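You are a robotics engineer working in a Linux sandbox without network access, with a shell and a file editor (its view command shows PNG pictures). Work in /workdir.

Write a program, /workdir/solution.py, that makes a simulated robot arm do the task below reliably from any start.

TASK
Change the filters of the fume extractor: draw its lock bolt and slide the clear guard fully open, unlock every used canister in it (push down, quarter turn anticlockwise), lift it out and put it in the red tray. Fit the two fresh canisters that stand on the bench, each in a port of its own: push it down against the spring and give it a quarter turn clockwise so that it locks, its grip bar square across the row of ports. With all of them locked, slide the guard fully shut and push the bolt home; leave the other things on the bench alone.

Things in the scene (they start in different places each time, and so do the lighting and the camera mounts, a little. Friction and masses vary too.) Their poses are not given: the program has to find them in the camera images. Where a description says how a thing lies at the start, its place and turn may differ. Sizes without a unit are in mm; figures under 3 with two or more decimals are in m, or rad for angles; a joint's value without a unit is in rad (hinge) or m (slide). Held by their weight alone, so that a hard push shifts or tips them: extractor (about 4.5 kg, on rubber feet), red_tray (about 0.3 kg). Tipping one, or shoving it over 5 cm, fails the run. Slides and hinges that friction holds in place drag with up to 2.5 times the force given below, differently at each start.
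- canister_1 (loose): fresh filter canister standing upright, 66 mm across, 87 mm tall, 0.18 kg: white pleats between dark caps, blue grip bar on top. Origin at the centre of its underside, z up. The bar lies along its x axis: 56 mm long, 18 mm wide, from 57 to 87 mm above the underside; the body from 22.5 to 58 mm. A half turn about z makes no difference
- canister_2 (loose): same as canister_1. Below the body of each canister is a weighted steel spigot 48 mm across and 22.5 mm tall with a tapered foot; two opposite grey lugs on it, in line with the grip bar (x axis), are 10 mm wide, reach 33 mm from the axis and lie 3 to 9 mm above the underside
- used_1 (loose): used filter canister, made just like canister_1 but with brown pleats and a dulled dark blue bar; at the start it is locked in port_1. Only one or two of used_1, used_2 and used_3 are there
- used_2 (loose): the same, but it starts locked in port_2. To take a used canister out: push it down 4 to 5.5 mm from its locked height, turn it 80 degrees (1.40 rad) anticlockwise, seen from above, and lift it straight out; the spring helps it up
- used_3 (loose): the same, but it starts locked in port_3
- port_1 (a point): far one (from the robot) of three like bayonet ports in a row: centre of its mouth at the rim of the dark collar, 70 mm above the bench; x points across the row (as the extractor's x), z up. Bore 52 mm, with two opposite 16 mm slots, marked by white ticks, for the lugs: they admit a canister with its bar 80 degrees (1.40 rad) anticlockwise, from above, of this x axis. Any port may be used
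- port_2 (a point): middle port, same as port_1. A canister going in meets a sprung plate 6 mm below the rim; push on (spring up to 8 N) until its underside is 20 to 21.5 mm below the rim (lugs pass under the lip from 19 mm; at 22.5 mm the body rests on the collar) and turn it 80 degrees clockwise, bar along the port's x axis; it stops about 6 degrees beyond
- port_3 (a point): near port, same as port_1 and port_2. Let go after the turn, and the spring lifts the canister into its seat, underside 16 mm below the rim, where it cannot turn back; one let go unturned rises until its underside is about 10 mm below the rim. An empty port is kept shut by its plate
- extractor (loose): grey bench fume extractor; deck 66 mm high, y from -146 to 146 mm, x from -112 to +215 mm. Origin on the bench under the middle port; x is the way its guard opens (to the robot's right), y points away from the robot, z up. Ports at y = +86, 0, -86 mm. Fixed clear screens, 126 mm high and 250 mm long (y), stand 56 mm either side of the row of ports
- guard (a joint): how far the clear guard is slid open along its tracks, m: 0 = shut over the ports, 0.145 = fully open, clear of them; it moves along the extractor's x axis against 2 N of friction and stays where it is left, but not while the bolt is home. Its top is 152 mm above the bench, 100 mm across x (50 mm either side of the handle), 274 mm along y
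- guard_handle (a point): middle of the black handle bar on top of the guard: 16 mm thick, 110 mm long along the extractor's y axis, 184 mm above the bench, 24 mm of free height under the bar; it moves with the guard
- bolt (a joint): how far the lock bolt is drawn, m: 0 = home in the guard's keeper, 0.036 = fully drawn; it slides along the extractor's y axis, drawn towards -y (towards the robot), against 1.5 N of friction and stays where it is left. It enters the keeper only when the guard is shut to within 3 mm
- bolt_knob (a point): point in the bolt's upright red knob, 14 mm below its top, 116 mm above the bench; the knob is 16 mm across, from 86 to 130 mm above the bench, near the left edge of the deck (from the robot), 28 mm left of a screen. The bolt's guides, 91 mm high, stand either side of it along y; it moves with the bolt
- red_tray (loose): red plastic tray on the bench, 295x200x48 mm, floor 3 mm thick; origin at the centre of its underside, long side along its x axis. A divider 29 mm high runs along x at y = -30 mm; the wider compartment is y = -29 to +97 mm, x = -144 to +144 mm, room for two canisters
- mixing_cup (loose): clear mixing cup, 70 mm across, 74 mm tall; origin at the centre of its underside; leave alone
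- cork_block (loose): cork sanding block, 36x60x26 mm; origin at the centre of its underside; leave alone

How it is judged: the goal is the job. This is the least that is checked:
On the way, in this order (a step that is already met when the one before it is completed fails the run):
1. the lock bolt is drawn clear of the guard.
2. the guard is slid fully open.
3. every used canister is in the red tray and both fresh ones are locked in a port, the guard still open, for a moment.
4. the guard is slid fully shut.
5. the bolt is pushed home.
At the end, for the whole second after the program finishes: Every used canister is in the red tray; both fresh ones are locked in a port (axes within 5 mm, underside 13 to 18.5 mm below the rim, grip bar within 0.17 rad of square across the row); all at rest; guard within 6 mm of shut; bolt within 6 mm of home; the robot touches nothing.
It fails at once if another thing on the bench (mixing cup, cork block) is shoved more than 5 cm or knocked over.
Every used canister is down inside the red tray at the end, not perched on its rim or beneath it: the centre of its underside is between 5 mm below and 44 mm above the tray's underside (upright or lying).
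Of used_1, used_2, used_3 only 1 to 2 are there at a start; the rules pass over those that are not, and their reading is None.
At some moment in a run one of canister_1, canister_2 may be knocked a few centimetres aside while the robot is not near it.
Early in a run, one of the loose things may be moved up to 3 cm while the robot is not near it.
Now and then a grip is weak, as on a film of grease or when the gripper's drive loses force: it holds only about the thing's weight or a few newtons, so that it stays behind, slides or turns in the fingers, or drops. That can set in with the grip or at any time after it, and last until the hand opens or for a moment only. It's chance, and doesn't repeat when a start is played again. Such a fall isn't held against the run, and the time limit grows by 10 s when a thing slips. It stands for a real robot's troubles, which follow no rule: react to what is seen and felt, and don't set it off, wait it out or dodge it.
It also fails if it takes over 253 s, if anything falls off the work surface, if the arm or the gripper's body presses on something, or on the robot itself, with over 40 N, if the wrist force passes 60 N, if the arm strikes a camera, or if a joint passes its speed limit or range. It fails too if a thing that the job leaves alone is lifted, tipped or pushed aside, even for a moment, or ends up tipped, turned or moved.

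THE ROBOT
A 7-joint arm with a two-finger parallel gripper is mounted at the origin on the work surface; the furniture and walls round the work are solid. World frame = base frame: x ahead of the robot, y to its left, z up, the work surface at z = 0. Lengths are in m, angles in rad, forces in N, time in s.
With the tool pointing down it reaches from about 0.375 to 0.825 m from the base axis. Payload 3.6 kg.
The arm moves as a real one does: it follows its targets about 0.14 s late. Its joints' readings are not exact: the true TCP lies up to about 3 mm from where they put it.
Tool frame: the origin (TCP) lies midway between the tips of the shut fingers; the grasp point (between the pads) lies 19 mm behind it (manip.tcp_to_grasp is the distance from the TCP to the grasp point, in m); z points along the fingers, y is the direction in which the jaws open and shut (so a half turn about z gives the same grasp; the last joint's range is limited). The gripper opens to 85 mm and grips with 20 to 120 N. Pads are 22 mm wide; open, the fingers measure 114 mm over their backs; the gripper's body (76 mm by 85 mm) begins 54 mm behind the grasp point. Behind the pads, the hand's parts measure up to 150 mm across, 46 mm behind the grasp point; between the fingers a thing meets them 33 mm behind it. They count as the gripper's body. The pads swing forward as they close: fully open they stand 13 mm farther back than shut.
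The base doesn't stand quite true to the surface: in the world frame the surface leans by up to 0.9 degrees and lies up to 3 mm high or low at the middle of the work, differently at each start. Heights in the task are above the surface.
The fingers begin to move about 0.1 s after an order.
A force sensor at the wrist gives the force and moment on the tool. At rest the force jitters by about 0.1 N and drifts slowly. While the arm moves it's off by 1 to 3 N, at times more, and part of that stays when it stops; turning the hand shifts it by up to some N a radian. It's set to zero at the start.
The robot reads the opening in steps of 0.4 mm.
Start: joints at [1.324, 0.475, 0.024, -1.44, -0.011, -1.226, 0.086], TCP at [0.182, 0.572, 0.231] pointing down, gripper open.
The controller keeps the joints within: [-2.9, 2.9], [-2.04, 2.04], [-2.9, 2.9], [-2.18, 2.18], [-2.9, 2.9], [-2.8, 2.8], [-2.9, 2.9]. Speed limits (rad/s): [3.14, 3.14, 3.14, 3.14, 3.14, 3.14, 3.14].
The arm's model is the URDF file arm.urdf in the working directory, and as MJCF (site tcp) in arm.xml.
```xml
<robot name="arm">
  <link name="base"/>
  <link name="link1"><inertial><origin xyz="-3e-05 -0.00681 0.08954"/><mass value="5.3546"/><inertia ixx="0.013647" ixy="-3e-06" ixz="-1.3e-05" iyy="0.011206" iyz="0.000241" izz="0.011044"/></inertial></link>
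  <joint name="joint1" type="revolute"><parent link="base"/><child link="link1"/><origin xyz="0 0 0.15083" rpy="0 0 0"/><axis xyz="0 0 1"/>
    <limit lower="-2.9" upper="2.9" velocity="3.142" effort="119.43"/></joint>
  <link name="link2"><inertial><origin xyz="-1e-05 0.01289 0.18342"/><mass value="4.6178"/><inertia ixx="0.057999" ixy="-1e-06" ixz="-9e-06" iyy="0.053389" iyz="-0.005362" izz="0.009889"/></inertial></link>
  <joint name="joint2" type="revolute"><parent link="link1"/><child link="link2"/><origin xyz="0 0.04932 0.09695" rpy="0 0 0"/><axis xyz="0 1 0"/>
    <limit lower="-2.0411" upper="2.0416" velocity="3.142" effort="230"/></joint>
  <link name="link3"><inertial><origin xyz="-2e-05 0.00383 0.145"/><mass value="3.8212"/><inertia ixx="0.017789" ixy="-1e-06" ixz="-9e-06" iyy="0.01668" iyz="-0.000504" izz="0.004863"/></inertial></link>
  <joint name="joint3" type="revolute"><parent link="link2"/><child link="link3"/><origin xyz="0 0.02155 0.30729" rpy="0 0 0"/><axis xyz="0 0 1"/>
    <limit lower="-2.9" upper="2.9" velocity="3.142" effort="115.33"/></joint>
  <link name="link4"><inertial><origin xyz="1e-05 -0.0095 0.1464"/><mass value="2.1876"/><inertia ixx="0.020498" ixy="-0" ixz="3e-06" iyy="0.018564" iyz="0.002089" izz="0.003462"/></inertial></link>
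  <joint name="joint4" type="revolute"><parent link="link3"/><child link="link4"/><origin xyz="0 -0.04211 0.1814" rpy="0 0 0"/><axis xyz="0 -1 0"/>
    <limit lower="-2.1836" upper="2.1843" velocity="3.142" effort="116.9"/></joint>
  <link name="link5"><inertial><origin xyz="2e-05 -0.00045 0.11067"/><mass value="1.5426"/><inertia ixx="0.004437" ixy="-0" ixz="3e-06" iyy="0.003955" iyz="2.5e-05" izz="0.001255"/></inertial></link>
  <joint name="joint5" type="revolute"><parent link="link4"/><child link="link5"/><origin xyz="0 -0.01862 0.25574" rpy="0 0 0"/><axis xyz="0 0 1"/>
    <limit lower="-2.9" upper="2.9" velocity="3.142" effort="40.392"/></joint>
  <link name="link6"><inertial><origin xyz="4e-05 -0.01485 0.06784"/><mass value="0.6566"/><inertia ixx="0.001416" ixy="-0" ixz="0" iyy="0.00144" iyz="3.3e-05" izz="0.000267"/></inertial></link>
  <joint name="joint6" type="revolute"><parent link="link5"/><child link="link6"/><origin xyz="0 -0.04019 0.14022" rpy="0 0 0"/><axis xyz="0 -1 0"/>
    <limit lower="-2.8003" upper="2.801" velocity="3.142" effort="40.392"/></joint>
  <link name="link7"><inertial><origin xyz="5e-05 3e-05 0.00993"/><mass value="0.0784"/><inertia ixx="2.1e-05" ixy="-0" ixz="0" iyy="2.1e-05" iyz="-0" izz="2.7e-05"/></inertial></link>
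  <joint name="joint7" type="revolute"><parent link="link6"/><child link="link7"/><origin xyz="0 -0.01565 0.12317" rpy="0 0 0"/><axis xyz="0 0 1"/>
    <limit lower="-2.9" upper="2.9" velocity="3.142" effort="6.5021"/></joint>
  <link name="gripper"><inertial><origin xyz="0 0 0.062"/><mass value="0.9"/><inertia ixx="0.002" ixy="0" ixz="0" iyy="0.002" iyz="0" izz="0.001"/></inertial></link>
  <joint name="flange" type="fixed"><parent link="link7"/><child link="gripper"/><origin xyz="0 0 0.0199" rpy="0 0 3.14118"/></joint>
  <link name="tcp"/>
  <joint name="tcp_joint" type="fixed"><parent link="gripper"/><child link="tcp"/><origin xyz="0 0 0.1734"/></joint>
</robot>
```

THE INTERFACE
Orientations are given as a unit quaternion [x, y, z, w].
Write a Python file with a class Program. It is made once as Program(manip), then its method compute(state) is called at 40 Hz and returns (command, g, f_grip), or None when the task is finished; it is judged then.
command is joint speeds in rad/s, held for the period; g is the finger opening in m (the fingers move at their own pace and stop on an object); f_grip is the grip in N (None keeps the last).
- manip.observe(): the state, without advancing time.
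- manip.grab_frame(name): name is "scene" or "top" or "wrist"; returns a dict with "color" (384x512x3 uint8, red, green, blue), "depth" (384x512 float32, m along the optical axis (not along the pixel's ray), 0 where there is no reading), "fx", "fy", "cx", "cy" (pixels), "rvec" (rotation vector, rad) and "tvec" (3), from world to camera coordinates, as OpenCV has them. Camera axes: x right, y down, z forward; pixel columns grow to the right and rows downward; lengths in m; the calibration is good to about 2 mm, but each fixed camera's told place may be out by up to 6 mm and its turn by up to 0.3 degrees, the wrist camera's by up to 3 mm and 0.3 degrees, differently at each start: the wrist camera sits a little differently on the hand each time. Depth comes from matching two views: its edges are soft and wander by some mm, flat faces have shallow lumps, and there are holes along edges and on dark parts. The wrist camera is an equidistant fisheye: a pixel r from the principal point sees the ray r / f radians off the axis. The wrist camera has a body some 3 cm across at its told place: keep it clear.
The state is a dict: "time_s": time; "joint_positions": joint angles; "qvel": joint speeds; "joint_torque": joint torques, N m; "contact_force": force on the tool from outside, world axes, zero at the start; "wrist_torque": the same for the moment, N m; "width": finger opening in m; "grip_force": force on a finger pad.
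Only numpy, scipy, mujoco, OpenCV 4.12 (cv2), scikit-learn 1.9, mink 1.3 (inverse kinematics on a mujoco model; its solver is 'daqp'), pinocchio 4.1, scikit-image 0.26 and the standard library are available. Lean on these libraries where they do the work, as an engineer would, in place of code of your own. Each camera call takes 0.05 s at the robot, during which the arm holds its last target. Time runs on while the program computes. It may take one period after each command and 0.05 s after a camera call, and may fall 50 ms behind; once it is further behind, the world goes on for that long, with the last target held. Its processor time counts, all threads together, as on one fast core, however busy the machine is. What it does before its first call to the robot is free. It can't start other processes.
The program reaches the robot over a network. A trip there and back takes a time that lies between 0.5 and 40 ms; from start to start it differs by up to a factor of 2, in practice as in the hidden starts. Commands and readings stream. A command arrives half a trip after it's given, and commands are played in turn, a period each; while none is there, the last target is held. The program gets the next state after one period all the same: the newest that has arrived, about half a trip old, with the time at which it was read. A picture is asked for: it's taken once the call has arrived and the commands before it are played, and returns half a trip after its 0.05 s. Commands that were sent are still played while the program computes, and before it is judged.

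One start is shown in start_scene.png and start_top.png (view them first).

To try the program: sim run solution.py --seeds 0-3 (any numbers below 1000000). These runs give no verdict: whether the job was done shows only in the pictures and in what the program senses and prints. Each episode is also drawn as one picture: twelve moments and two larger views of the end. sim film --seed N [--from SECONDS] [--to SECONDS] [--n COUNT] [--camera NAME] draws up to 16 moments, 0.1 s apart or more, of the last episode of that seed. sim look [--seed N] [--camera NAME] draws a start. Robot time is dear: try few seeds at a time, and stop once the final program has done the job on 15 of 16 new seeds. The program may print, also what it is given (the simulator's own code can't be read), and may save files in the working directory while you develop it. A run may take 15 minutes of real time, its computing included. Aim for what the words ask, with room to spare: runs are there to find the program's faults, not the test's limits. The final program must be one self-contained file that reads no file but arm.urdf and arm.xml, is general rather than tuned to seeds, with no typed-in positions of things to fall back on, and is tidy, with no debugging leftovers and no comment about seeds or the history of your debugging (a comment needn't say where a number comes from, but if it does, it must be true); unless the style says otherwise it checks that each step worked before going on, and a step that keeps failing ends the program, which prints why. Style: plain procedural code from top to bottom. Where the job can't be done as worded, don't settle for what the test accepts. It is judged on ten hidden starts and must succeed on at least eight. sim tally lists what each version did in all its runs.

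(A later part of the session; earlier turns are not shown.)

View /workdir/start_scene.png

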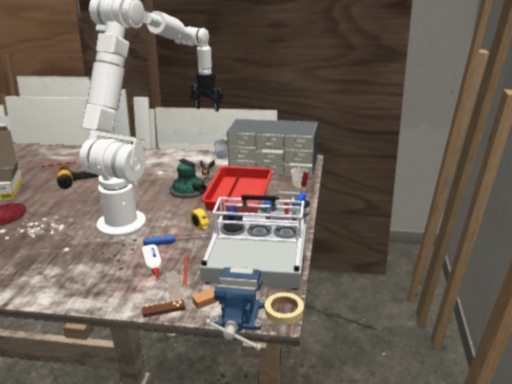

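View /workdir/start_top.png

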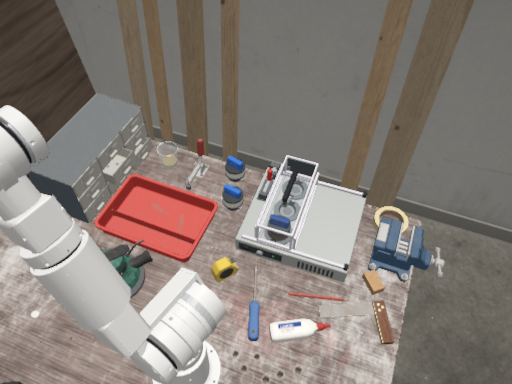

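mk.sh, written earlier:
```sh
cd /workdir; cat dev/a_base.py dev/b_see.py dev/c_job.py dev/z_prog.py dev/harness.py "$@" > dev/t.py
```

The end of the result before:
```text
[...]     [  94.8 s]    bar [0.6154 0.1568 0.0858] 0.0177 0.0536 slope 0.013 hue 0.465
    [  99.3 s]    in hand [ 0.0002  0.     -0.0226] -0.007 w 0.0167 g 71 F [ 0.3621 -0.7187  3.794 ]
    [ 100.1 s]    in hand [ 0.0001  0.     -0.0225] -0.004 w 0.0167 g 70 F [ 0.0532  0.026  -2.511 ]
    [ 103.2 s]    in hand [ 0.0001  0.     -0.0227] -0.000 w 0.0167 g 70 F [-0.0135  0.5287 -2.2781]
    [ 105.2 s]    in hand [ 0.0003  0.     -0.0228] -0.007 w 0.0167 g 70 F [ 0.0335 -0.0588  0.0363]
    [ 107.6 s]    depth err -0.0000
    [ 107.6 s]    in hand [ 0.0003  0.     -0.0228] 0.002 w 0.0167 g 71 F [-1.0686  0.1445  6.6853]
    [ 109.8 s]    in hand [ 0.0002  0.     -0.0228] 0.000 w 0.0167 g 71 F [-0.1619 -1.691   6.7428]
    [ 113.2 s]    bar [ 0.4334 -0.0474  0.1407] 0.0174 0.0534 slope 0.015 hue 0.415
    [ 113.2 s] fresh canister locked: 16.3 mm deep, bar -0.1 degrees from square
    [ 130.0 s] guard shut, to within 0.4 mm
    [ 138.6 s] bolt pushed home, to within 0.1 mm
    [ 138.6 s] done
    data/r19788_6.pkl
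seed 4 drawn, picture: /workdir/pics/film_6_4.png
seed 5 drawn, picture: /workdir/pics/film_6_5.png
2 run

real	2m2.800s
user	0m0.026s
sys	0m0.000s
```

```bash
cd /workdir; python - <<'E'
import sys;sys.path.insert(0,'dev')
from v import *
V,L=pickle.load(open('data/r19786_44.pkl','rb'));pl(L,57,63);sheet([v for v in V if 57<v['t']<69])
E
```

View /workdir/m.png

View /workdir/m2.png

View /workdir/pics/film_6_4.png

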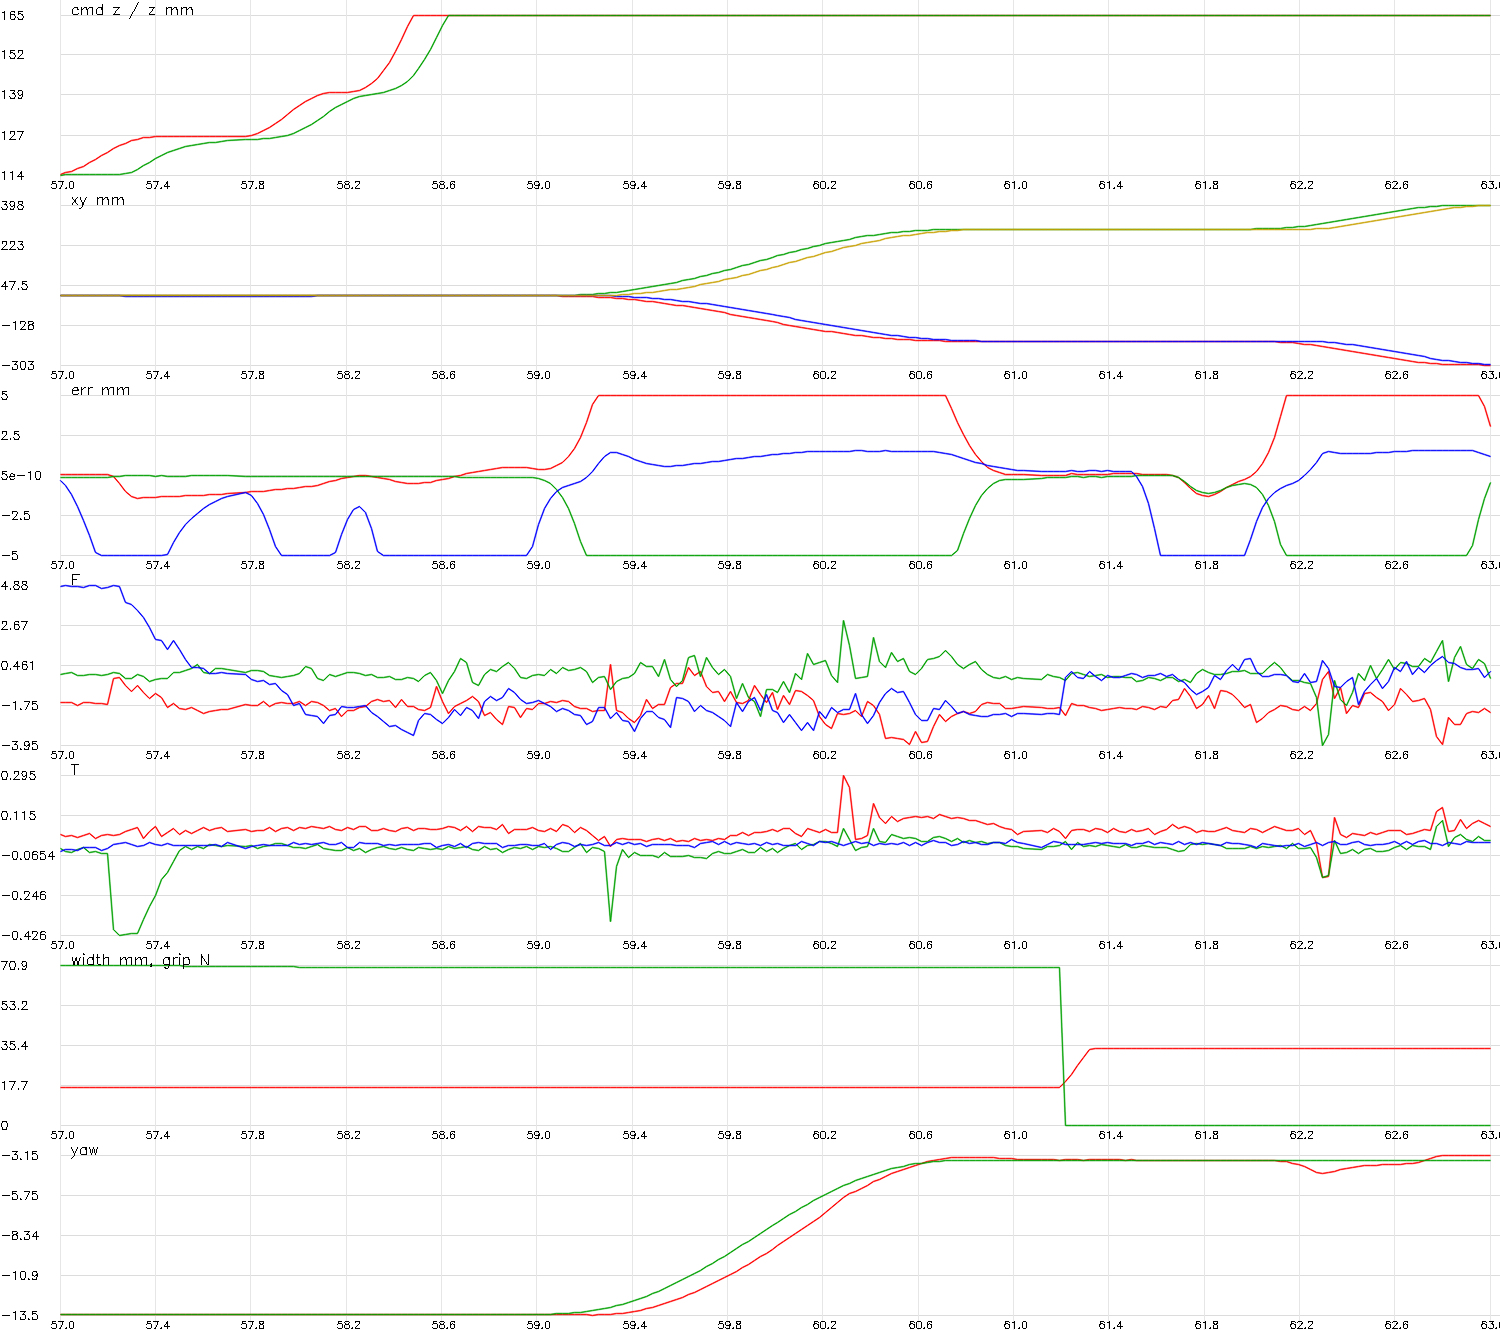

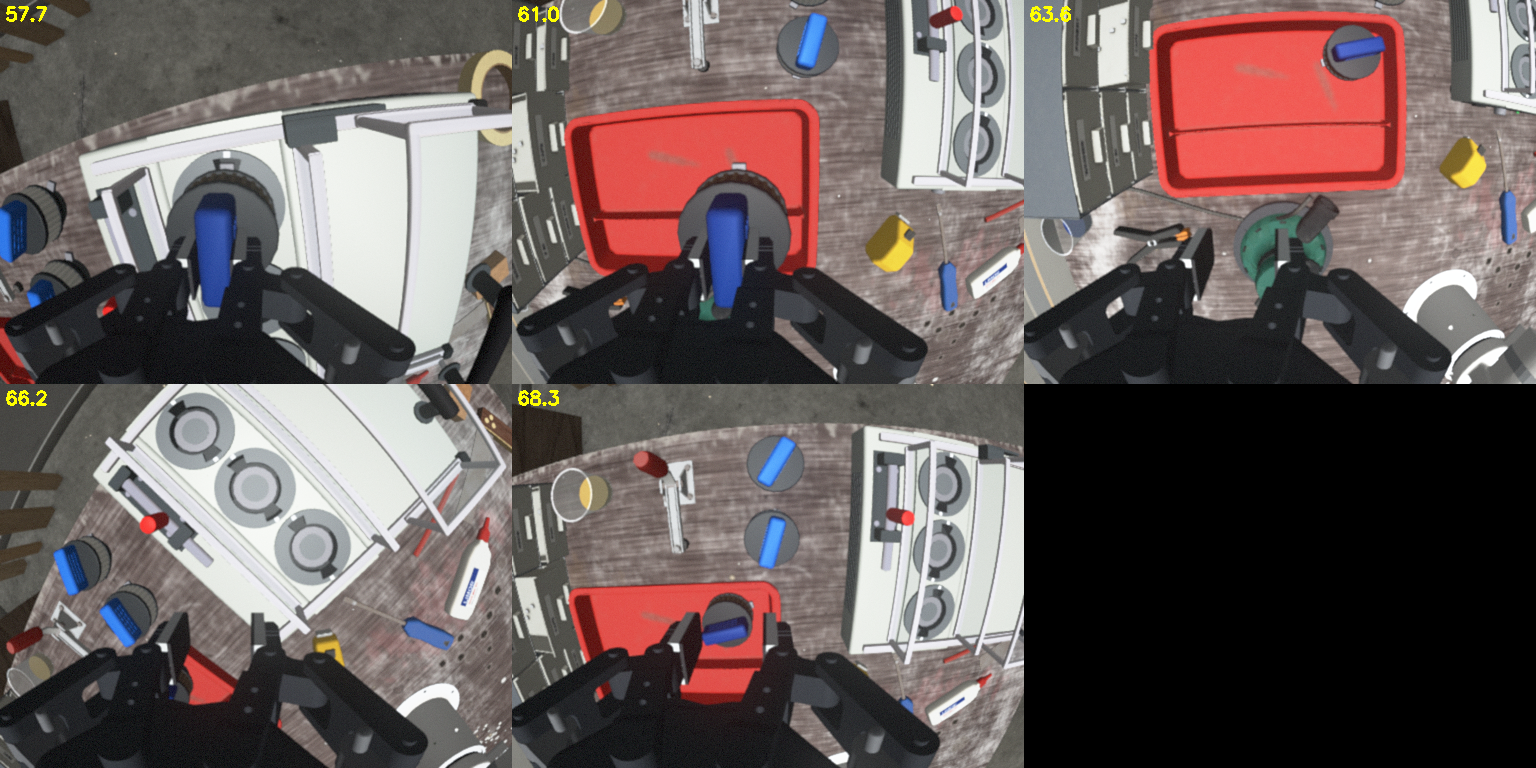

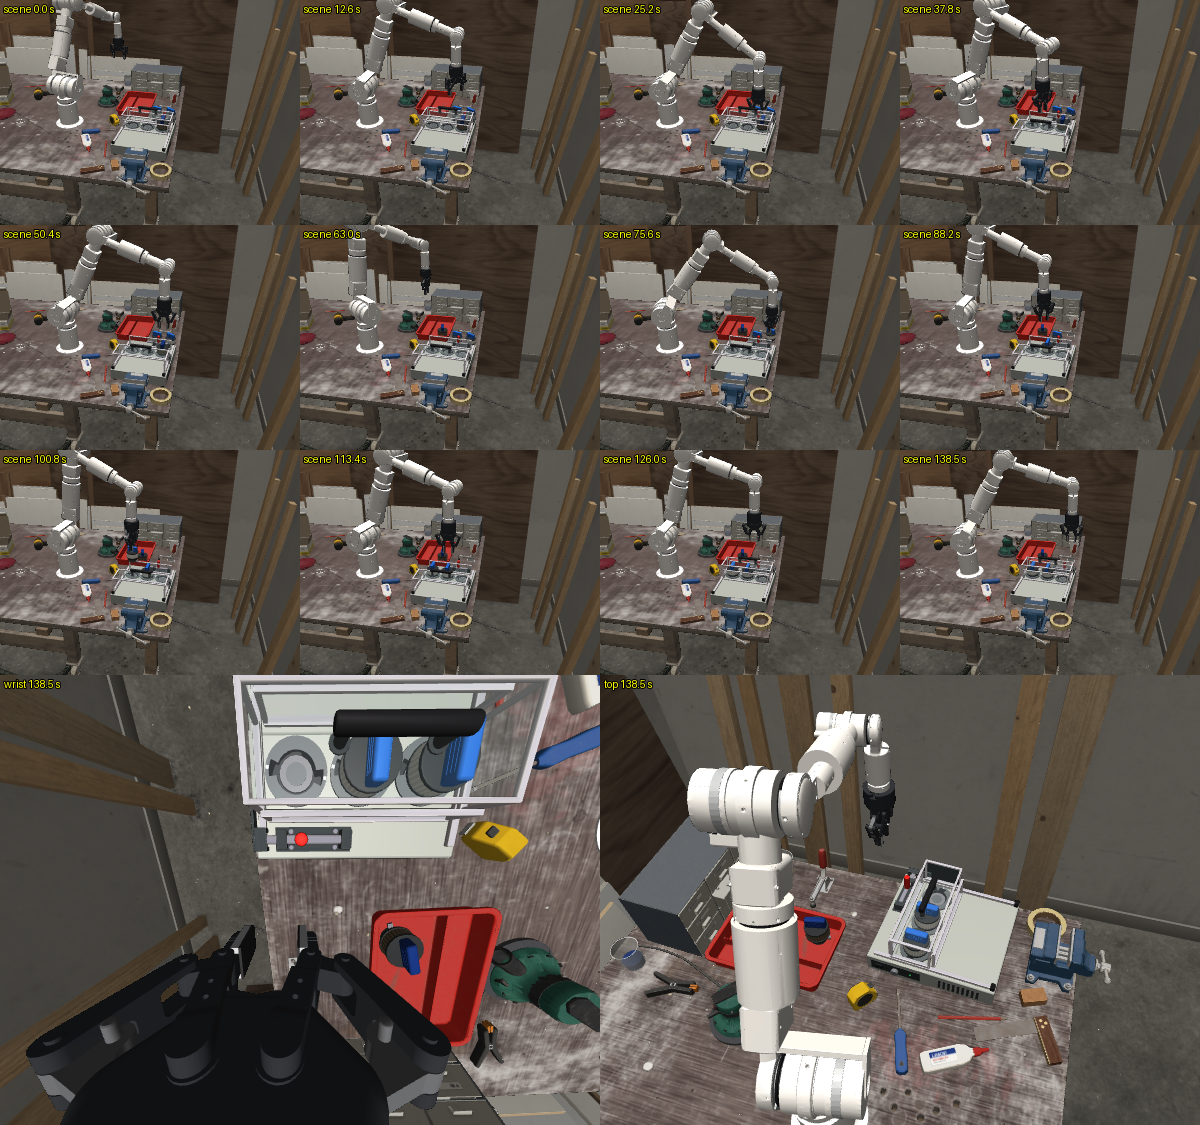

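```bash
cd /workdir; python - <<'E'
exec(open('dev/off.py').read())
m=load('dev/a_base.py','dev/b_see.py')
for fn in('data/r19786_44.pkl','data/r19788_6.pkl'):
  V,L=pickle.load(open(fn,'rb'))
  for v in V:
    if v['state']['width']>.02: continue
    w=view(m,v);p,R=v['pose'];Q=(w.points-p)@R;x,y,z=Q.transpose(2,0,1);b=m.blueness(w.colour)
    top=(abs(y)<.005)&(x>-.01)&(x<.015)&(abs(z+.022)<.003);end=(abs(y)<.005)&(abs(x-.028)<.004)&(z>-.017)&(z<.003)
    print(round(v['t'],1),top.sum(),np.percentile(b[top],[5,50]),end.sum(),np.percentile(b[end],[5,50]) if end.any() else 0,np.median(w.colour[end],axis=0),(w.frame['depth'][195:215,205:230]==0).mean().round(2))
E
```

```text
53.8 951 [0.6138 0.6393] 262 [0.2785 0.3333] [34. 40. 61.] 0.0
54.6 957 [0.6138 0.6378] 256 [0.2766 0.3374] [34. 40. 61.] 0.0
56.9 941 [0.5947 0.6243] 260 [0.2891 0.3457] [32. 38. 59.] 0.01
57.7 957 [0.5936 0.6243] 253 [0.2875 0.3537] [31. 37. 59.] 0.0
61.0 952 [0.599  0.6279] 256 [0.2168 0.2821] [37. 32. 60.] 0.0
74.0 962 [0.6531 0.6766] 243 [0.5229 0.5702] [30. 52. 96.] 0.0
74.8 943 [0.6494 0.6766] 256 [0.5181 0.5726] [30. 52. 96.] 0.0
77.7 955 [0.6592 0.6818] 243 [0.4638 0.513 ] [35. 54. 92.] 0.0
79.9 961 [0.6604 0.6844] 257 [0.4684 0.5167] [34. 53. 91.] 0.0
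82.3 957 [0.6601 0.6844] 225 [0.4614 0.5043] [35. 54. 91.] 0.0
84.6 959 [0.6679 0.6906] 248 [0.4522 0.4954] [37. 55. 91.] 0.01
97.1 959 [0.6434 0.6704] 255 [0.5132 0.5763] [30. 54. 99.] 0.0
97.9 952 [0.6434 0.6704] 244 [0.534  0.5769] [30. 54. 99.] 0.01
100.8 954 [0.653  0.6792] 260 [0.4622 0.5086] [37. 56. 95.] 0.0
103.2 944 [0.653  0.6779] 253 [0.4561 0.5045] [37. 56. 95.] 0.0
105.7 959 [0.653  0.6792] 253 [0.4647 0.5169] [36. 56. 95.] 0.0
107.9 947 [0.6729 0.692 ] 261 [0.4404 0.4954] [35. 53. 89.] 0.01
52.7 994 [0.6224 0.6492] 286 [0.2775 0.54  ] [14. 25. 54.] 0.0
53.5 985 [0.6244 0.6508] 280 [0.2222 0.5417] [14.5 25.  55. ] 0.0
55.8 975 [0.6007 0.6344] 258 [0.3854 0.5086] [ 9. 18. 41.] 0.02
56.6 974 [0.6    0.6324] 271 [0.3307 0.4923] [10. 19. 40.] 0.02
59.4 984 [0.599  0.6327] 276 [0.3199 0.5   ] [12. 21. 44.] 0.0
61.8 983 [0.598  0.6321] 275 [0.298  0.5079] [11. 21. 44.] 0.0
76.5 980 [0.4727 0.5164] 276 [0.3106 0.6296] [ 30.5  61.  116. ] 0.0
77.3 986 [0.4618 0.5091] 261 [0.563  0.6331] [ 31.  62. 119.] 0.01
80.6 976 [0.6704 0.6955] 268 [0.3729 0.6011] [14. 32. 66.] 0.01
82.9 980 [0.6679 0.6917] 288 [0.3346 0.6023] [15. 33. 68.] 0.01
85.2 981 [0.6642 0.6891] 276 [0.3619 0.6133] [14.  34.  68.5] 0.0
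87.5 989 [0.6679 0.6889] 286 [0.4289 0.6452] [20. 46. 92.] 0.0
99.3 977 [0.6605 0.6852] 271 [0.5126 0.6176] [17. 38. 77.] 0.01
100.1 977 [0.6581 0.6827] 278 [0.5191 0.6226] [17. 38. 77.] 0.0
103.2 993 [0.6617 0.6891] 265 [0.3435 0.6087] [15. 34. 69.] 0.0
105.2 991 [0.6538 0.6815] 280 [0.2743 0.6108] [16. 36. 72.] 0.0
107.6 990 [0.6518 0.679 ] 265 [0.2918 0.6105] [16. 36. 72.] 0.0
109.8 984 [0.6794 0.7008] 285 [0.4236 0.6455] [17. 42. 85.] 0.01
```

```bash
cd /workdir; python - <<'E'
s=open('dev/b_see.py').read()
a=s.index('def bar_in_hand');b=s.index('def sits_true')
s=s[:a]+'''def bar_in_hand():
    """How the bar sits in the jaws: its top's centre in the tool frame and its pitch, or None."""
    view = look()
    position, rotation = tool_pose()
    points = (view.points - position) @ rotation
    x, y, z = np.moveaxis(points, -1, 0)
    between = (abs(x) < 0.05) & (abs(y) < 0.005) & (abs(z) < 0.045)
    middle = between & (x > -0.01) & (x < 0.015) & (blueness(view.colour) > BLUE)
    if middle.sum() < 200 or not 0.013 < robot.state["width"] < 0.021:
        return None
    slope, _, level = fit_plane(points[middle] * [1, 0, 1])
    pitch = -np.arctan(slope)
    lean = Rotation.from_rotvec([0, pitch, 0]).as_matrix()
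    along, _, below = ((points[between] - level * UP) @ lean).T
    end = along[(below > 0.005) & (below < 0.022) & (along > 0.01)]
    top = level * UP + (np.median(end) - BAR_LENGTH / 2 if len(end) > 20 else 0.0) * lean[:, 0]
    report(f"   in hand {top} {pitch:.3f} n {len(end)} w {robot.state['width']:.4f} g {robot.state['grip_force']:.0f} F {force()}")
    return SimpleNamespace(top=top, pitch=pitch, lean=lean)


'''+s[b:]
s=s.replace('> 0.38','> BLUE')
open('dev/b_see.py','w').write(s)
s=open('dev/a_base.py').read()
s=s.replace('LOCKED_DEPTH,','BAR_LENGTH, BAR_WIDTH = 0.056, 0.018\nLOCKED_DEPTH,',1).replace('\nrobot = Simple','BLUE, RED = 0.3, 0.3\n\nrobot = Simple')
open('dev/a_base.py','w').write(s)
E
cat > dev/x1.py <<'E'
def job():
    extractor, tray = yield from survey()
    Y=extractor.yaw+np.pi/2
    def snap():
        yield from rise();yield from pause(1.)
        view=yield from look_down_on((tray.centre + place_on(extractor, KNOB_X, 0.3)) / 2,Y,SURVEY_HEIGHT)
        report([(p.middle,p.hue) for p in blue_patches(view)])
    # drops at speed
    for target,frac in ((np.array([.40,.05,.225]),.55),(np.array([.52,.03,.225]),.8),(np.array([.45,.3,.225]),.6)):
        try: bar=yield from find_fresh(extractor,tray)
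        except Failure: break
        yield from take_hold(bar,nearest_half_turn(bar.yaw,Y));yield from lift();yield from rise()
        p0=robot.position
        def stop():
            if gap(robot.position,p0)>frac*gap(target,p0): robot.opening=.034
            return False
        yield from move(target,stop=stop)
        yield from snap()
    # lay one down
    try: bar=yield from find_fresh(extractor,tray)
    except Failure: return
    yield from take_hold(bar,nearest_half_turn(bar.yaw,Y));yield from lift();yield from rise()
    yield from travel(np.array([.42,.28,.225]),np.pi/2)
    R=Rotation.from_rotvec([1.0,0,0]).as_matrix()@robot.rotation
    yield from move(np.array([.42,.26,.12]),R,turn_rate=.7)
    yield from set_jaws(.04);yield from move(robot.position+[0,-.03,.1]);yield from move(robot.position,pointing_down(np.pi/2),turn_rate=.7)
    yield from snap()
    view=yield from look_down_on(np.array([.42,.31,0]),Y)
    look('top');look('scene')
E
sh dev/mk.sh dev/x1.py; time sim run dev/t.py --seeds 6 | grep -v "in hand"
python - <<'E'
import sys;sys.path.insert(0,'dev')
from v import *
V,L=last();sheet([v for v in V if v['t']>17 and v['state']['width']>.025][-15:])
E
```

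View /workdir/m2.png

```text
seed 6: ran (46.73 s)
  peaks (forces smoothed over 0.04 s; joint_speed as a share of its limit): {'wrist_N': 5.33, 'joint_speed': 0.6}
  printed:
    [  16.1 s]    eye error [ 0.     -0.0023  0.    ] plane [-0.0106  0.0061  0.1626]
    [  18.7 s]    [(array([0.5321, 0.1118, 0.0846]), 0.39), (array([0.6319, 0.2017, 0.0845]), 0.388), (array([ 0.4349, -0.0595,  0.1512]), 0.292)]
    [  19.8 s]    bar [0.5311 0.1117 0.0856] 0.0178 0.0536 slope 0.025 hue 0.406
    [  30.4 s] [(array([0.4321, 0.081 , 0.113 ]), np.float32(0.34507042)), (array([0.6322, 0.201 , 0.0845]), np.float32(0.38857144)), (array([ 0.4349, -0.0592,  0.1514]), np.float32(0.29032257))]
    [  31.0 s]    [(array([0.4315, 0.0805, 0.1129]), 0.344), (array([0.6321, 0.2012, 0.0843]), 0.389), (array([ 0.4349, -0.0596,  0.1512]), 0.291)]
    [  32.3 s]    bar [0.6331 0.2035 0.0854] 0.0180 0.0537 slope 0.018 hue 0.434
    [  44.0 s] [(array([0.5059, 0.1448, 0.0569]), np.float32(0.34065935)), (array([ 0.4348, -0.0594,  0.1512]), np.float32(0.2905983)), (array([0.4267, 0.0796, 0.112 ]), np.float32(0.34117648))]
    [  44.7 s]    [(array([0.5055, 0.1448, 0.0574]), 0.34), (array([ 0.4349, -0.0597,  0.1512]), 0.292), (array([0.4262, 0.0793, 0.1114]), 0.339)]
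    [  45.4 s]    [(array([0.506, 0.145, 0.057]), 0.339), (array([ 0.4349, -0.0593,  0.1512]), 0.291), (array([0.4263, 0.0793, 0.1113]), 0.341)]
    data/r19907_86.pkl
seed 6 drawn, picture: /workdir/pics/film_7_6.png
1 run

real	1m9.731s
user	0m0.021s
sys	0m0.016s
```

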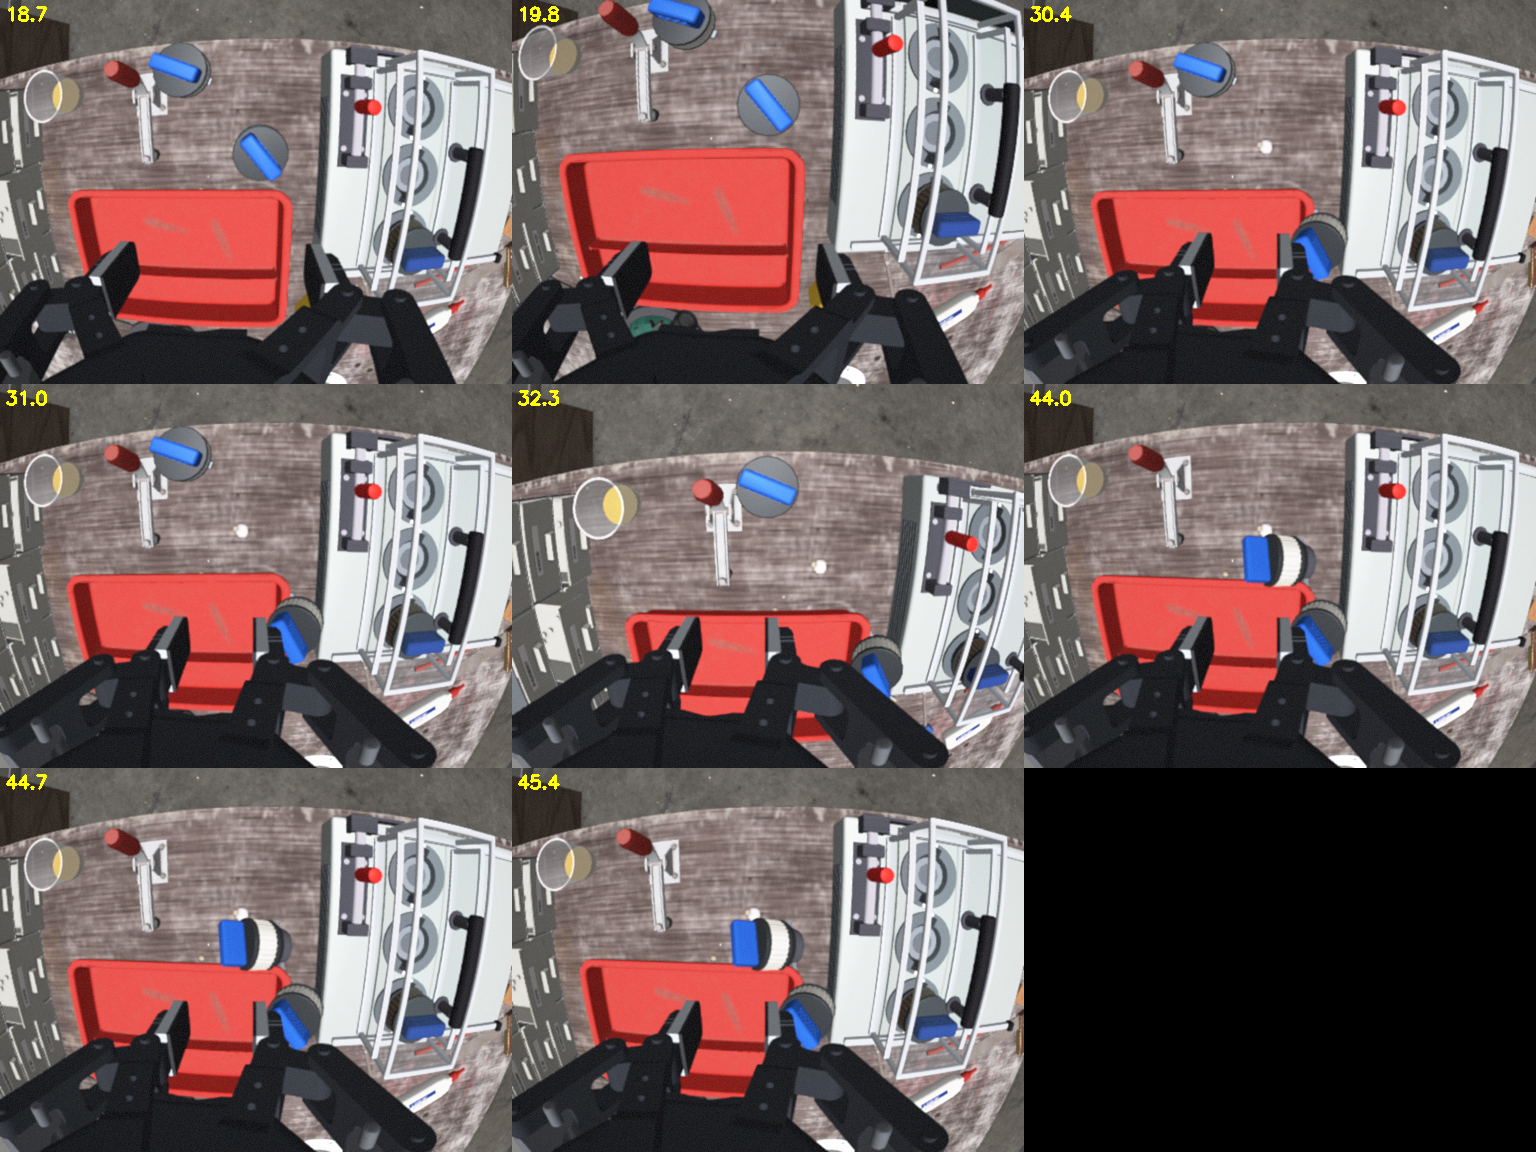

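```bash
cd /workdir; python - <<'E'
exec(open('dev/off.py').read())
m=load('dev/a_base.py','dev/b_see.py')
V,L=last()
ims=[]
for t in (18.7,32.3):
    v=min(V,key=lambda v:abs(v['t']-t));w=view(m,v);p,R=v['pose'];Q=((w.points-p)@R).reshape(-1,3);Q=Q[Q[:,2]<.004]
    im=np.zeros((700,750,3),np.uint8)
    for k in range(-70,71,10): cv2.line(im,(375+k*5,0),(375+k*5,700),(50,50,50));cv2.putText(im,str(k),(365+k*5,695),0,.4,(255,255,255))
    for k in range(0,121,10): cv2.line(im,(0,650-k*5),(750,650-k*5),(50,50,50));cv2.putText(im,str(k),(0,650-k*5),0,.4,(255,255,255))
    C=cm(Q[:,:1],0,.04,np.ones((len(Q),1),bool))[:,0]
    r=(650+Q[:,2]*5000).astype(int).clip(0,699);c=(375+Q[:,1]*5000).astype(int).clip(0,749);im[r,c]=C;ims.append(im)
    P=w.points[(m.redness(w.colour)>.25)&(w.points[...,0]>.56)&(w.points[...,1]>.2)];P=P[P[:,2]>np.percentile(P[:,2],70)];print(np.median(P,axis=0),P[:,2].max())
cv2.imwrite('m.png',np.hstack(ims))
E
```

View /workdir/m.png

```text
[0.631  0.2544 0.1207] 0.12516804782375246
[0.5715 0.2517 0.2204] 0.3024124254412427
```

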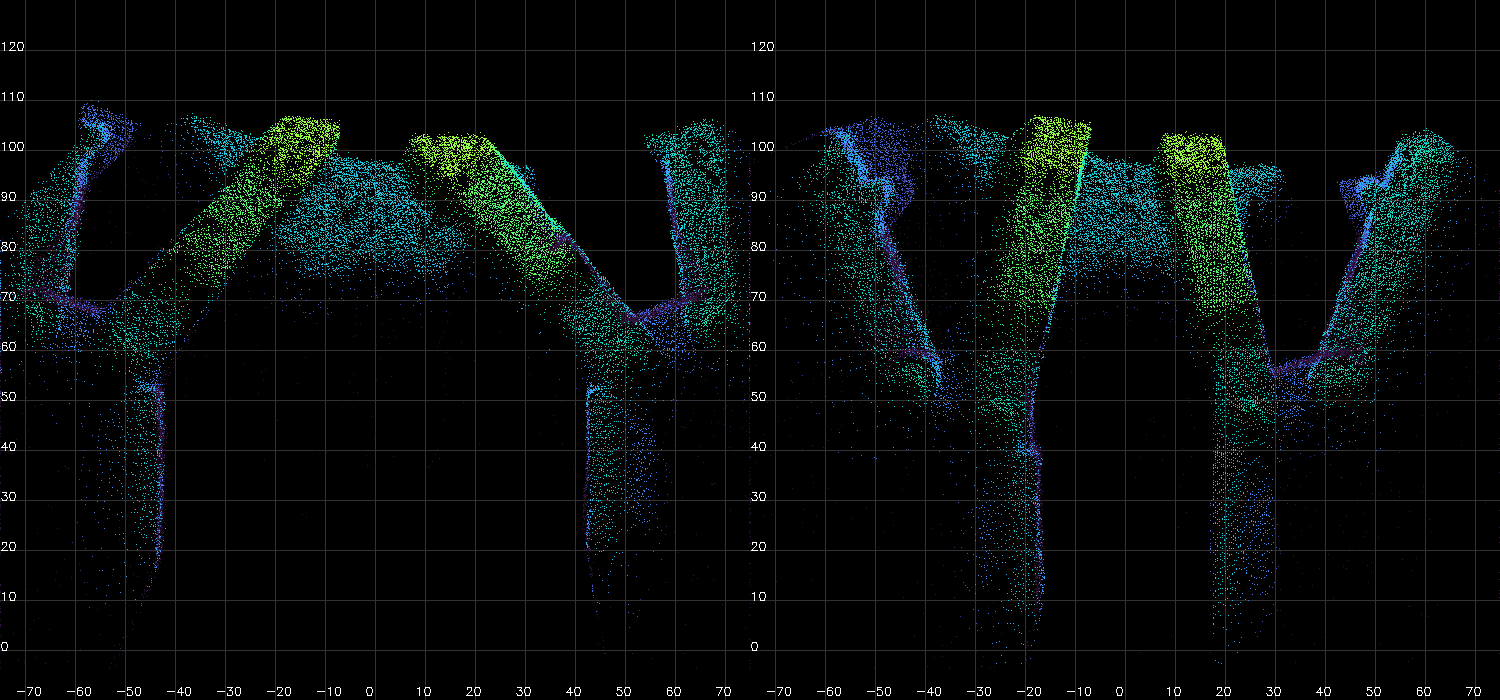

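```bash
cd /workdir; cat >> dev/b_see.py <<'E'


def distance_to_box(beyond):
    """Signed distance to a box or cylinder, given how far points lie beyond each of its faces."""
    return np.linalg.norm(np.maximum(beyond, 0), axis=1) + np.minimum(beyond.max(axis=1), 0)


def distance_to_bar(local):
    return distance_to_box(abs(local - BAR_MIDDLE * UP) - [BAR_LENGTH / 2, BAR_WIDTH / 2, 0.015])


def distance_to_body(local):
    radius, z = np.hypot(local[:, 0], local[:, 1]), local[:, 2]
    return np.minimum(
        distance_to_box(np.c_[radius - BODY_RADIUS, z - BODY_TOP, SPIGOT_TOP - z]),
        distance_to_box(np.c_[radius - SPIGOT_RADIUS, z - BODY_TOP, -z]))


def fit_canister(view, patch):
    """Pose of a canister however it lies, by fitting its shape round a blue patch; or None."""
    around = ((np.linalg.norm(view.points - patch.middle, axis=-1) < 0.08) & (view.height > 0.008)
              & (blueness(view.colour) < BLUE) & (redness(view.colour) < RED))
    bar, body = (p[::len(p) // count + 1] for p, count in
                 ((patch.points, 150), (view.points[around], 400)))

    def misfit(pose):
        rotation = Rotation.from_rotvec(pose[3:]).as_matrix()
        return np.r_[distance_to_bar((bar - pose[:3]) @ rotation + BAR_MIDDLE * UP),
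                     distance_to_body((body - pose[:3]) @ rotation + BAR_MIDDLE * UP)]

    fits = []
    for along in np.linalg.svd(bar - bar.mean(axis=0), full_matrices=False)[2][:2]:
        upright = Rotation.align_vectors([along, UP], [[1, 0, 0], UP], weights=[np.inf, 1])[0]
        for roll in (-1.4, -0.7, 0.0, 0.7, 1.4):
            guess = (upright * Rotation.from_rotvec([roll, 0, 0])).as_rotvec()
            fits.append(least_squares(misfit, np.r_[patch.middle - 0.008 * UP, guess], loss="arctan",
                                      f_scale=0.003, x_scale=[0.03] * 3 + [1] * 3, max_nfev=25))
    best = min(fits, key=lambda fit: fit.cost)
    close = abs(best.fun) < 0.0025
    rotation = Rotation.from_rotvec(best.x[3:]).as_matrix()
    report(f"   fit {best.x[:3]} axis {rotation[:, 2]} x {rotation[:, 0]} {close[:len(bar)].mean():.2f} {close[len(bar):].sum() * around.sum() / len(body) / len(patch.points):.2f} {sorted(round(f.cost * 1e3, 2) for f in fits)[:5]}")
    if close[:len(bar)].mean() < 0.7 or close[len(bar):].sum() < 30:
        return None
    return SimpleNamespace(underside=best.x[:3] - BAR_MIDDLE * rotation[:, 2], rotation=rotation)
E
sed -i 's/^BAR_LENGTH, BAR_WIDTH = .*/BAR_LENGTH, BAR_WIDTH, BAR_MIDDLE = 0.056, 0.018, 0.072\nSPIGOT_TOP, SPIGOT_RADIUS = 0.0225, 0.024/' dev/a_base.py
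OMP_NUM_THREADS=1 python - <<'E'
exec(open('dev/off.py').read())
import time
m=load('dev/a_base.py','dev/b_see.py')
for fn,ts in (('data/r19907_86.pkl',(19.8,30.4,44.0)),('data/r19786_44.pkl',(63.6,68.3,41))):
  V,L=pickle.load(open(fn,'rb'))
  for t in ts:
    v=min(V,key=lambda v:abs(v['t']-t));w=view(m,v)
    for p in m.blue_patches(w):
        t0=time.time();r=m.fit_canister(w,p);print('    ',p.middle,len(p.points),round(p.hue,2),r and r.underside,round(time.time()-t0,2))
E
```

```text
[  19.8 s]    fit [0.5318 0.1125 0.0704] axis [0.0099 0.0071 0.9999] x [-0.7849 -0.6195  0.0121] 1.00 1.49 [np.float64(0.43), np.float64(0.43), np.float64(0.43), np.float64(0.43), np.float64(0.43)]
     [0.5309 0.1119 0.0848] 1157 0.41 [ 0.5311  0.1119 -0.0016] 0.24
[  19.8 s]    fit [0.6346 0.2042 0.0705] axis [-0.0154 -0.0022  0.9999] x [0.4072 0.9133 0.0083] 0.95 1.36 [np.float64(0.87), np.float64(0.87), np.float64(0.87), np.float64(0.87), np.float64(0.87)]
     [0.6293 0.1986 0.0839] 1060 0.36 [ 0.6357  0.2043 -0.0015] 0.27
[  19.8 s]    fit [ 0.4326 -0.0611  0.1422] axis [-0.9947  0.098   0.0319] x [-0.0982 -0.9952 -0.0043] 1.00 1.15 [np.float64(2.42), np.float64(2.54), np.float64(2.63), np.float64(2.64), np.float64(2.73)]
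     [ 0.4312 -0.0587  0.1512] 1022 0.26 [ 0.5042 -0.0681  0.1399] 0.28
[  19.8 s]    fit [0.2284 0.3166 0.0356] axis [0.8599 0.3893 0.3302] x [ 0.3502 -0.9205  0.1731] 0.91 3.03 [np.float64(1.72), np.float64(1.72), np.float64(1.72), np.float64(1.88), np.float64(1.88)]
     [0.2141 0.3187 0.0288] 91 1.32 [0.1665 0.2885 0.0118] 0.27
[  30.4 s]    fit [0.4241 0.0802 0.1019] axis [0.0055 0.3208 0.9471] x [-0.8751 -0.4568  0.1598] 0.85 1.40 [np.float64(1.05), np.float64(1.05), np.float64(1.05), np.float64(1.05), np.float64(1.05)]
     [0.4321 0.081  0.113 ] 975 0.35 [0.4237 0.0571 0.0337] 0.24
[  30.4 s]    fit [0.6337 0.2051 0.0704] axis [ 0.01   -0.0045  0.9999] x [-0.411  -0.9116  0.    ] 0.95 1.64 [np.float64(0.78), np.float64(0.78), np.float64(0.78), np.float64(2.28), np.float64(2.32)]
     [0.6322 0.201  0.0845] 891 0.39 [ 0.633   0.2054 -0.0016] 0.25
[  30.4 s]    fit [ 0.4369 -0.0615  0.1423] axis [-0.9964  0.0069  0.0841] x [-0.0074 -1.     -0.0057] 0.99 1.14 [np.float64(2.47), np.float64(2.57), np.float64(2.61), np.float64(2.71), np.float64(2.86)]
     [ 0.4349 -0.0592  0.1514] 872 0.29 [ 0.5086 -0.062   0.1363] 0.31
[  44.0 s]    fit [0.5039 0.1466 0.0494] axis [0.2099 0.8657 0.4545] x [-0.8559 -0.062   0.5134] 0.93 1.54 [np.float64(0.48), np.float64(0.48), np.float64(0.48), np.float64(0.48), np.float64(1.02)]
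     [0.5059 0.1448 0.0569] 1201 0.34 [0.4888 0.0843 0.0167] 0.23
[  44.0 s]    fit [ 0.4369 -0.0591  0.1602] axis [-0.9887  0.1429 -0.045 ] x [0.1429 0.9897 0.0041] 0.99 1.29 [np.float64(2.32), np.float64(2.37), np.float64(2.48), np.float64(2.58), np.float64(2.6)]
     [ 0.4348 -0.0594  0.1512] 874 0.29 [ 0.5081 -0.0694  0.1634] 0.3
[  44.0 s]    fit [0.4207 0.0807 0.1021] axis [0.0225 0.3215 0.9466] x [ 0.7942  0.5693 -0.2122] 0.93 1.60 [np.float64(1.17), np.float64(1.17), np.float64(1.17), np.float64(1.17), np.float64(1.2)]
     [0.4267 0.0796 0.112 ] 863 0.34 [0.4191 0.0576 0.0339] 0.29
[  63.6 s]    fit [0.4266 0.1984 0.0729] axis [ 0.0088 -0.0086  0.9999] x [-0.2167  0.9762  0.0103] 0.95 1.77 [np.float64(0.51), np.float64(0.51), np.float64(0.51), np.float64(0.51), np.float64(1.93)]
     [0.424  0.2002 0.0869] 819 0.19 [0.4259 0.199  0.0009] 0.23
[  63.6 s]    fit [ 0.1905 -0.1023  0.0173] axis [-0.3482  0.9215 -0.172 ] x [-0.9371 -0.3472  0.0365] 0.60 0.18 [np.float64(1.39), np.float64(1.56), np.float64(1.6), np.float64(1.62), np.float64(1.87)]
     [ 0.1818 -0.0974  0.0228] 681 0.34 None 0.24
[  68.3 s]    fit [0.6208 0.1256 0.0707] axis [ 0.013  -0.0052  0.9999] x [-0.8461  0.5328  0.0137] 0.93 1.47 [np.float64(1.0), np.float64(1.0), np.float64(1.0), np.float64(1.0), np.float64(2.29)]
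     [0.6191 0.1269 0.0849] 940 0.45 [ 0.6199  0.126  -0.0013] 0.25
[  68.3 s]    fit [0.5303 0.1359 0.0712] axis [-0.0042  0.0031  1.    ] x [-0.9501  0.3118 -0.005 ] 0.95 1.50 [np.float64(0.94), np.float64(0.94), np.float64(0.94), np.float64(0.94), np.float64(2.36)]
     [0.5336 0.1363 0.0851] 903 0.44 [ 0.5306  0.1357 -0.0008] 0.24
[  68.3 s]    fit [0.4253 0.2001 0.0747] axis [0.0301 0.0086 0.9995] x [ 0.2018 -0.9794  0.0023] 0.93 1.52 [np.float64(0.62), np.float64(0.62), np.float64(0.62), np.float64(1.49), np.float64(1.82)]
     [0.4311 0.1986 0.088 ] 751 0.17 [0.4232 0.1995 0.0028] 0.27
[  68.3 s]    fit [ 0.2116 -0.1074  0.0381] axis [-0.0264  0.8604  0.5089] x [ 0.7783  0.3372 -0.5297] 0.52 1.30 [np.float64(1.67), np.float64(1.79), np.float64(1.87), np.float64(1.89), np.float64(1.93)]
     [ 0.2235 -0.0938  0.0217] 82 0.34 None 0.24
[  41.9 s]    fit [0.6202 0.1276 0.0718] axis [-0.0166 -0.0223  0.9996] x [-0.8152  0.5792 -0.0006] 0.93 1.13 [np.float64(0.84), np.float64(0.84), np.float64(0.84), np.float64(0.84), np.float64(1.32)]
     [0.6188 0.1231 0.0839] 1197 0.38 [ 0.6214  0.1292 -0.0002] 0.27
[  41.9 s]    fit [0.5312 0.1373 0.0717] axis [-0.0093 -0.0189  0.9998] x [-0.9296  0.3684 -0.0016] 0.92 1.14 [np.float64(1.09), np.float64(1.09), np.float64(2.43), np.float64(2.44), np.float64(2.77)]
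     [0.5334 0.1323 0.084 ] 1126 0.37 [ 0.5319  0.1386 -0.0003] 0.28
[  41.9 s]    fit [ 0.5993 -0.0684  0.125 ] axis [-0.0037  0.028   0.9996] x [ 0.1347  0.9905 -0.0272] 0.91 2.24 [np.float64(1.74), np.float64(1.87), np.float64(1.94), np.float64(2.22), np.float64(2.32)]
     [ 0.596  -0.069   0.1392] 916 0.26 [ 0.5996 -0.0704  0.053 ] 0.29
[  41.9 s]    fit [ 0.1965 -0.0961  0.017 ] axis [-0.3271  0.9447 -0.0213] x [ 0.945   0.327  -0.0112] 0.79 0.27 [np.float64(1.29), np.float64(1.47), np.float64(1.6), np.float64(1.72), np.float64(1.72)]
     [ 0.203  -0.0983  0.025 ] 520 0.34 [ 0.2201 -0.1642  0.0185] 0.25
```

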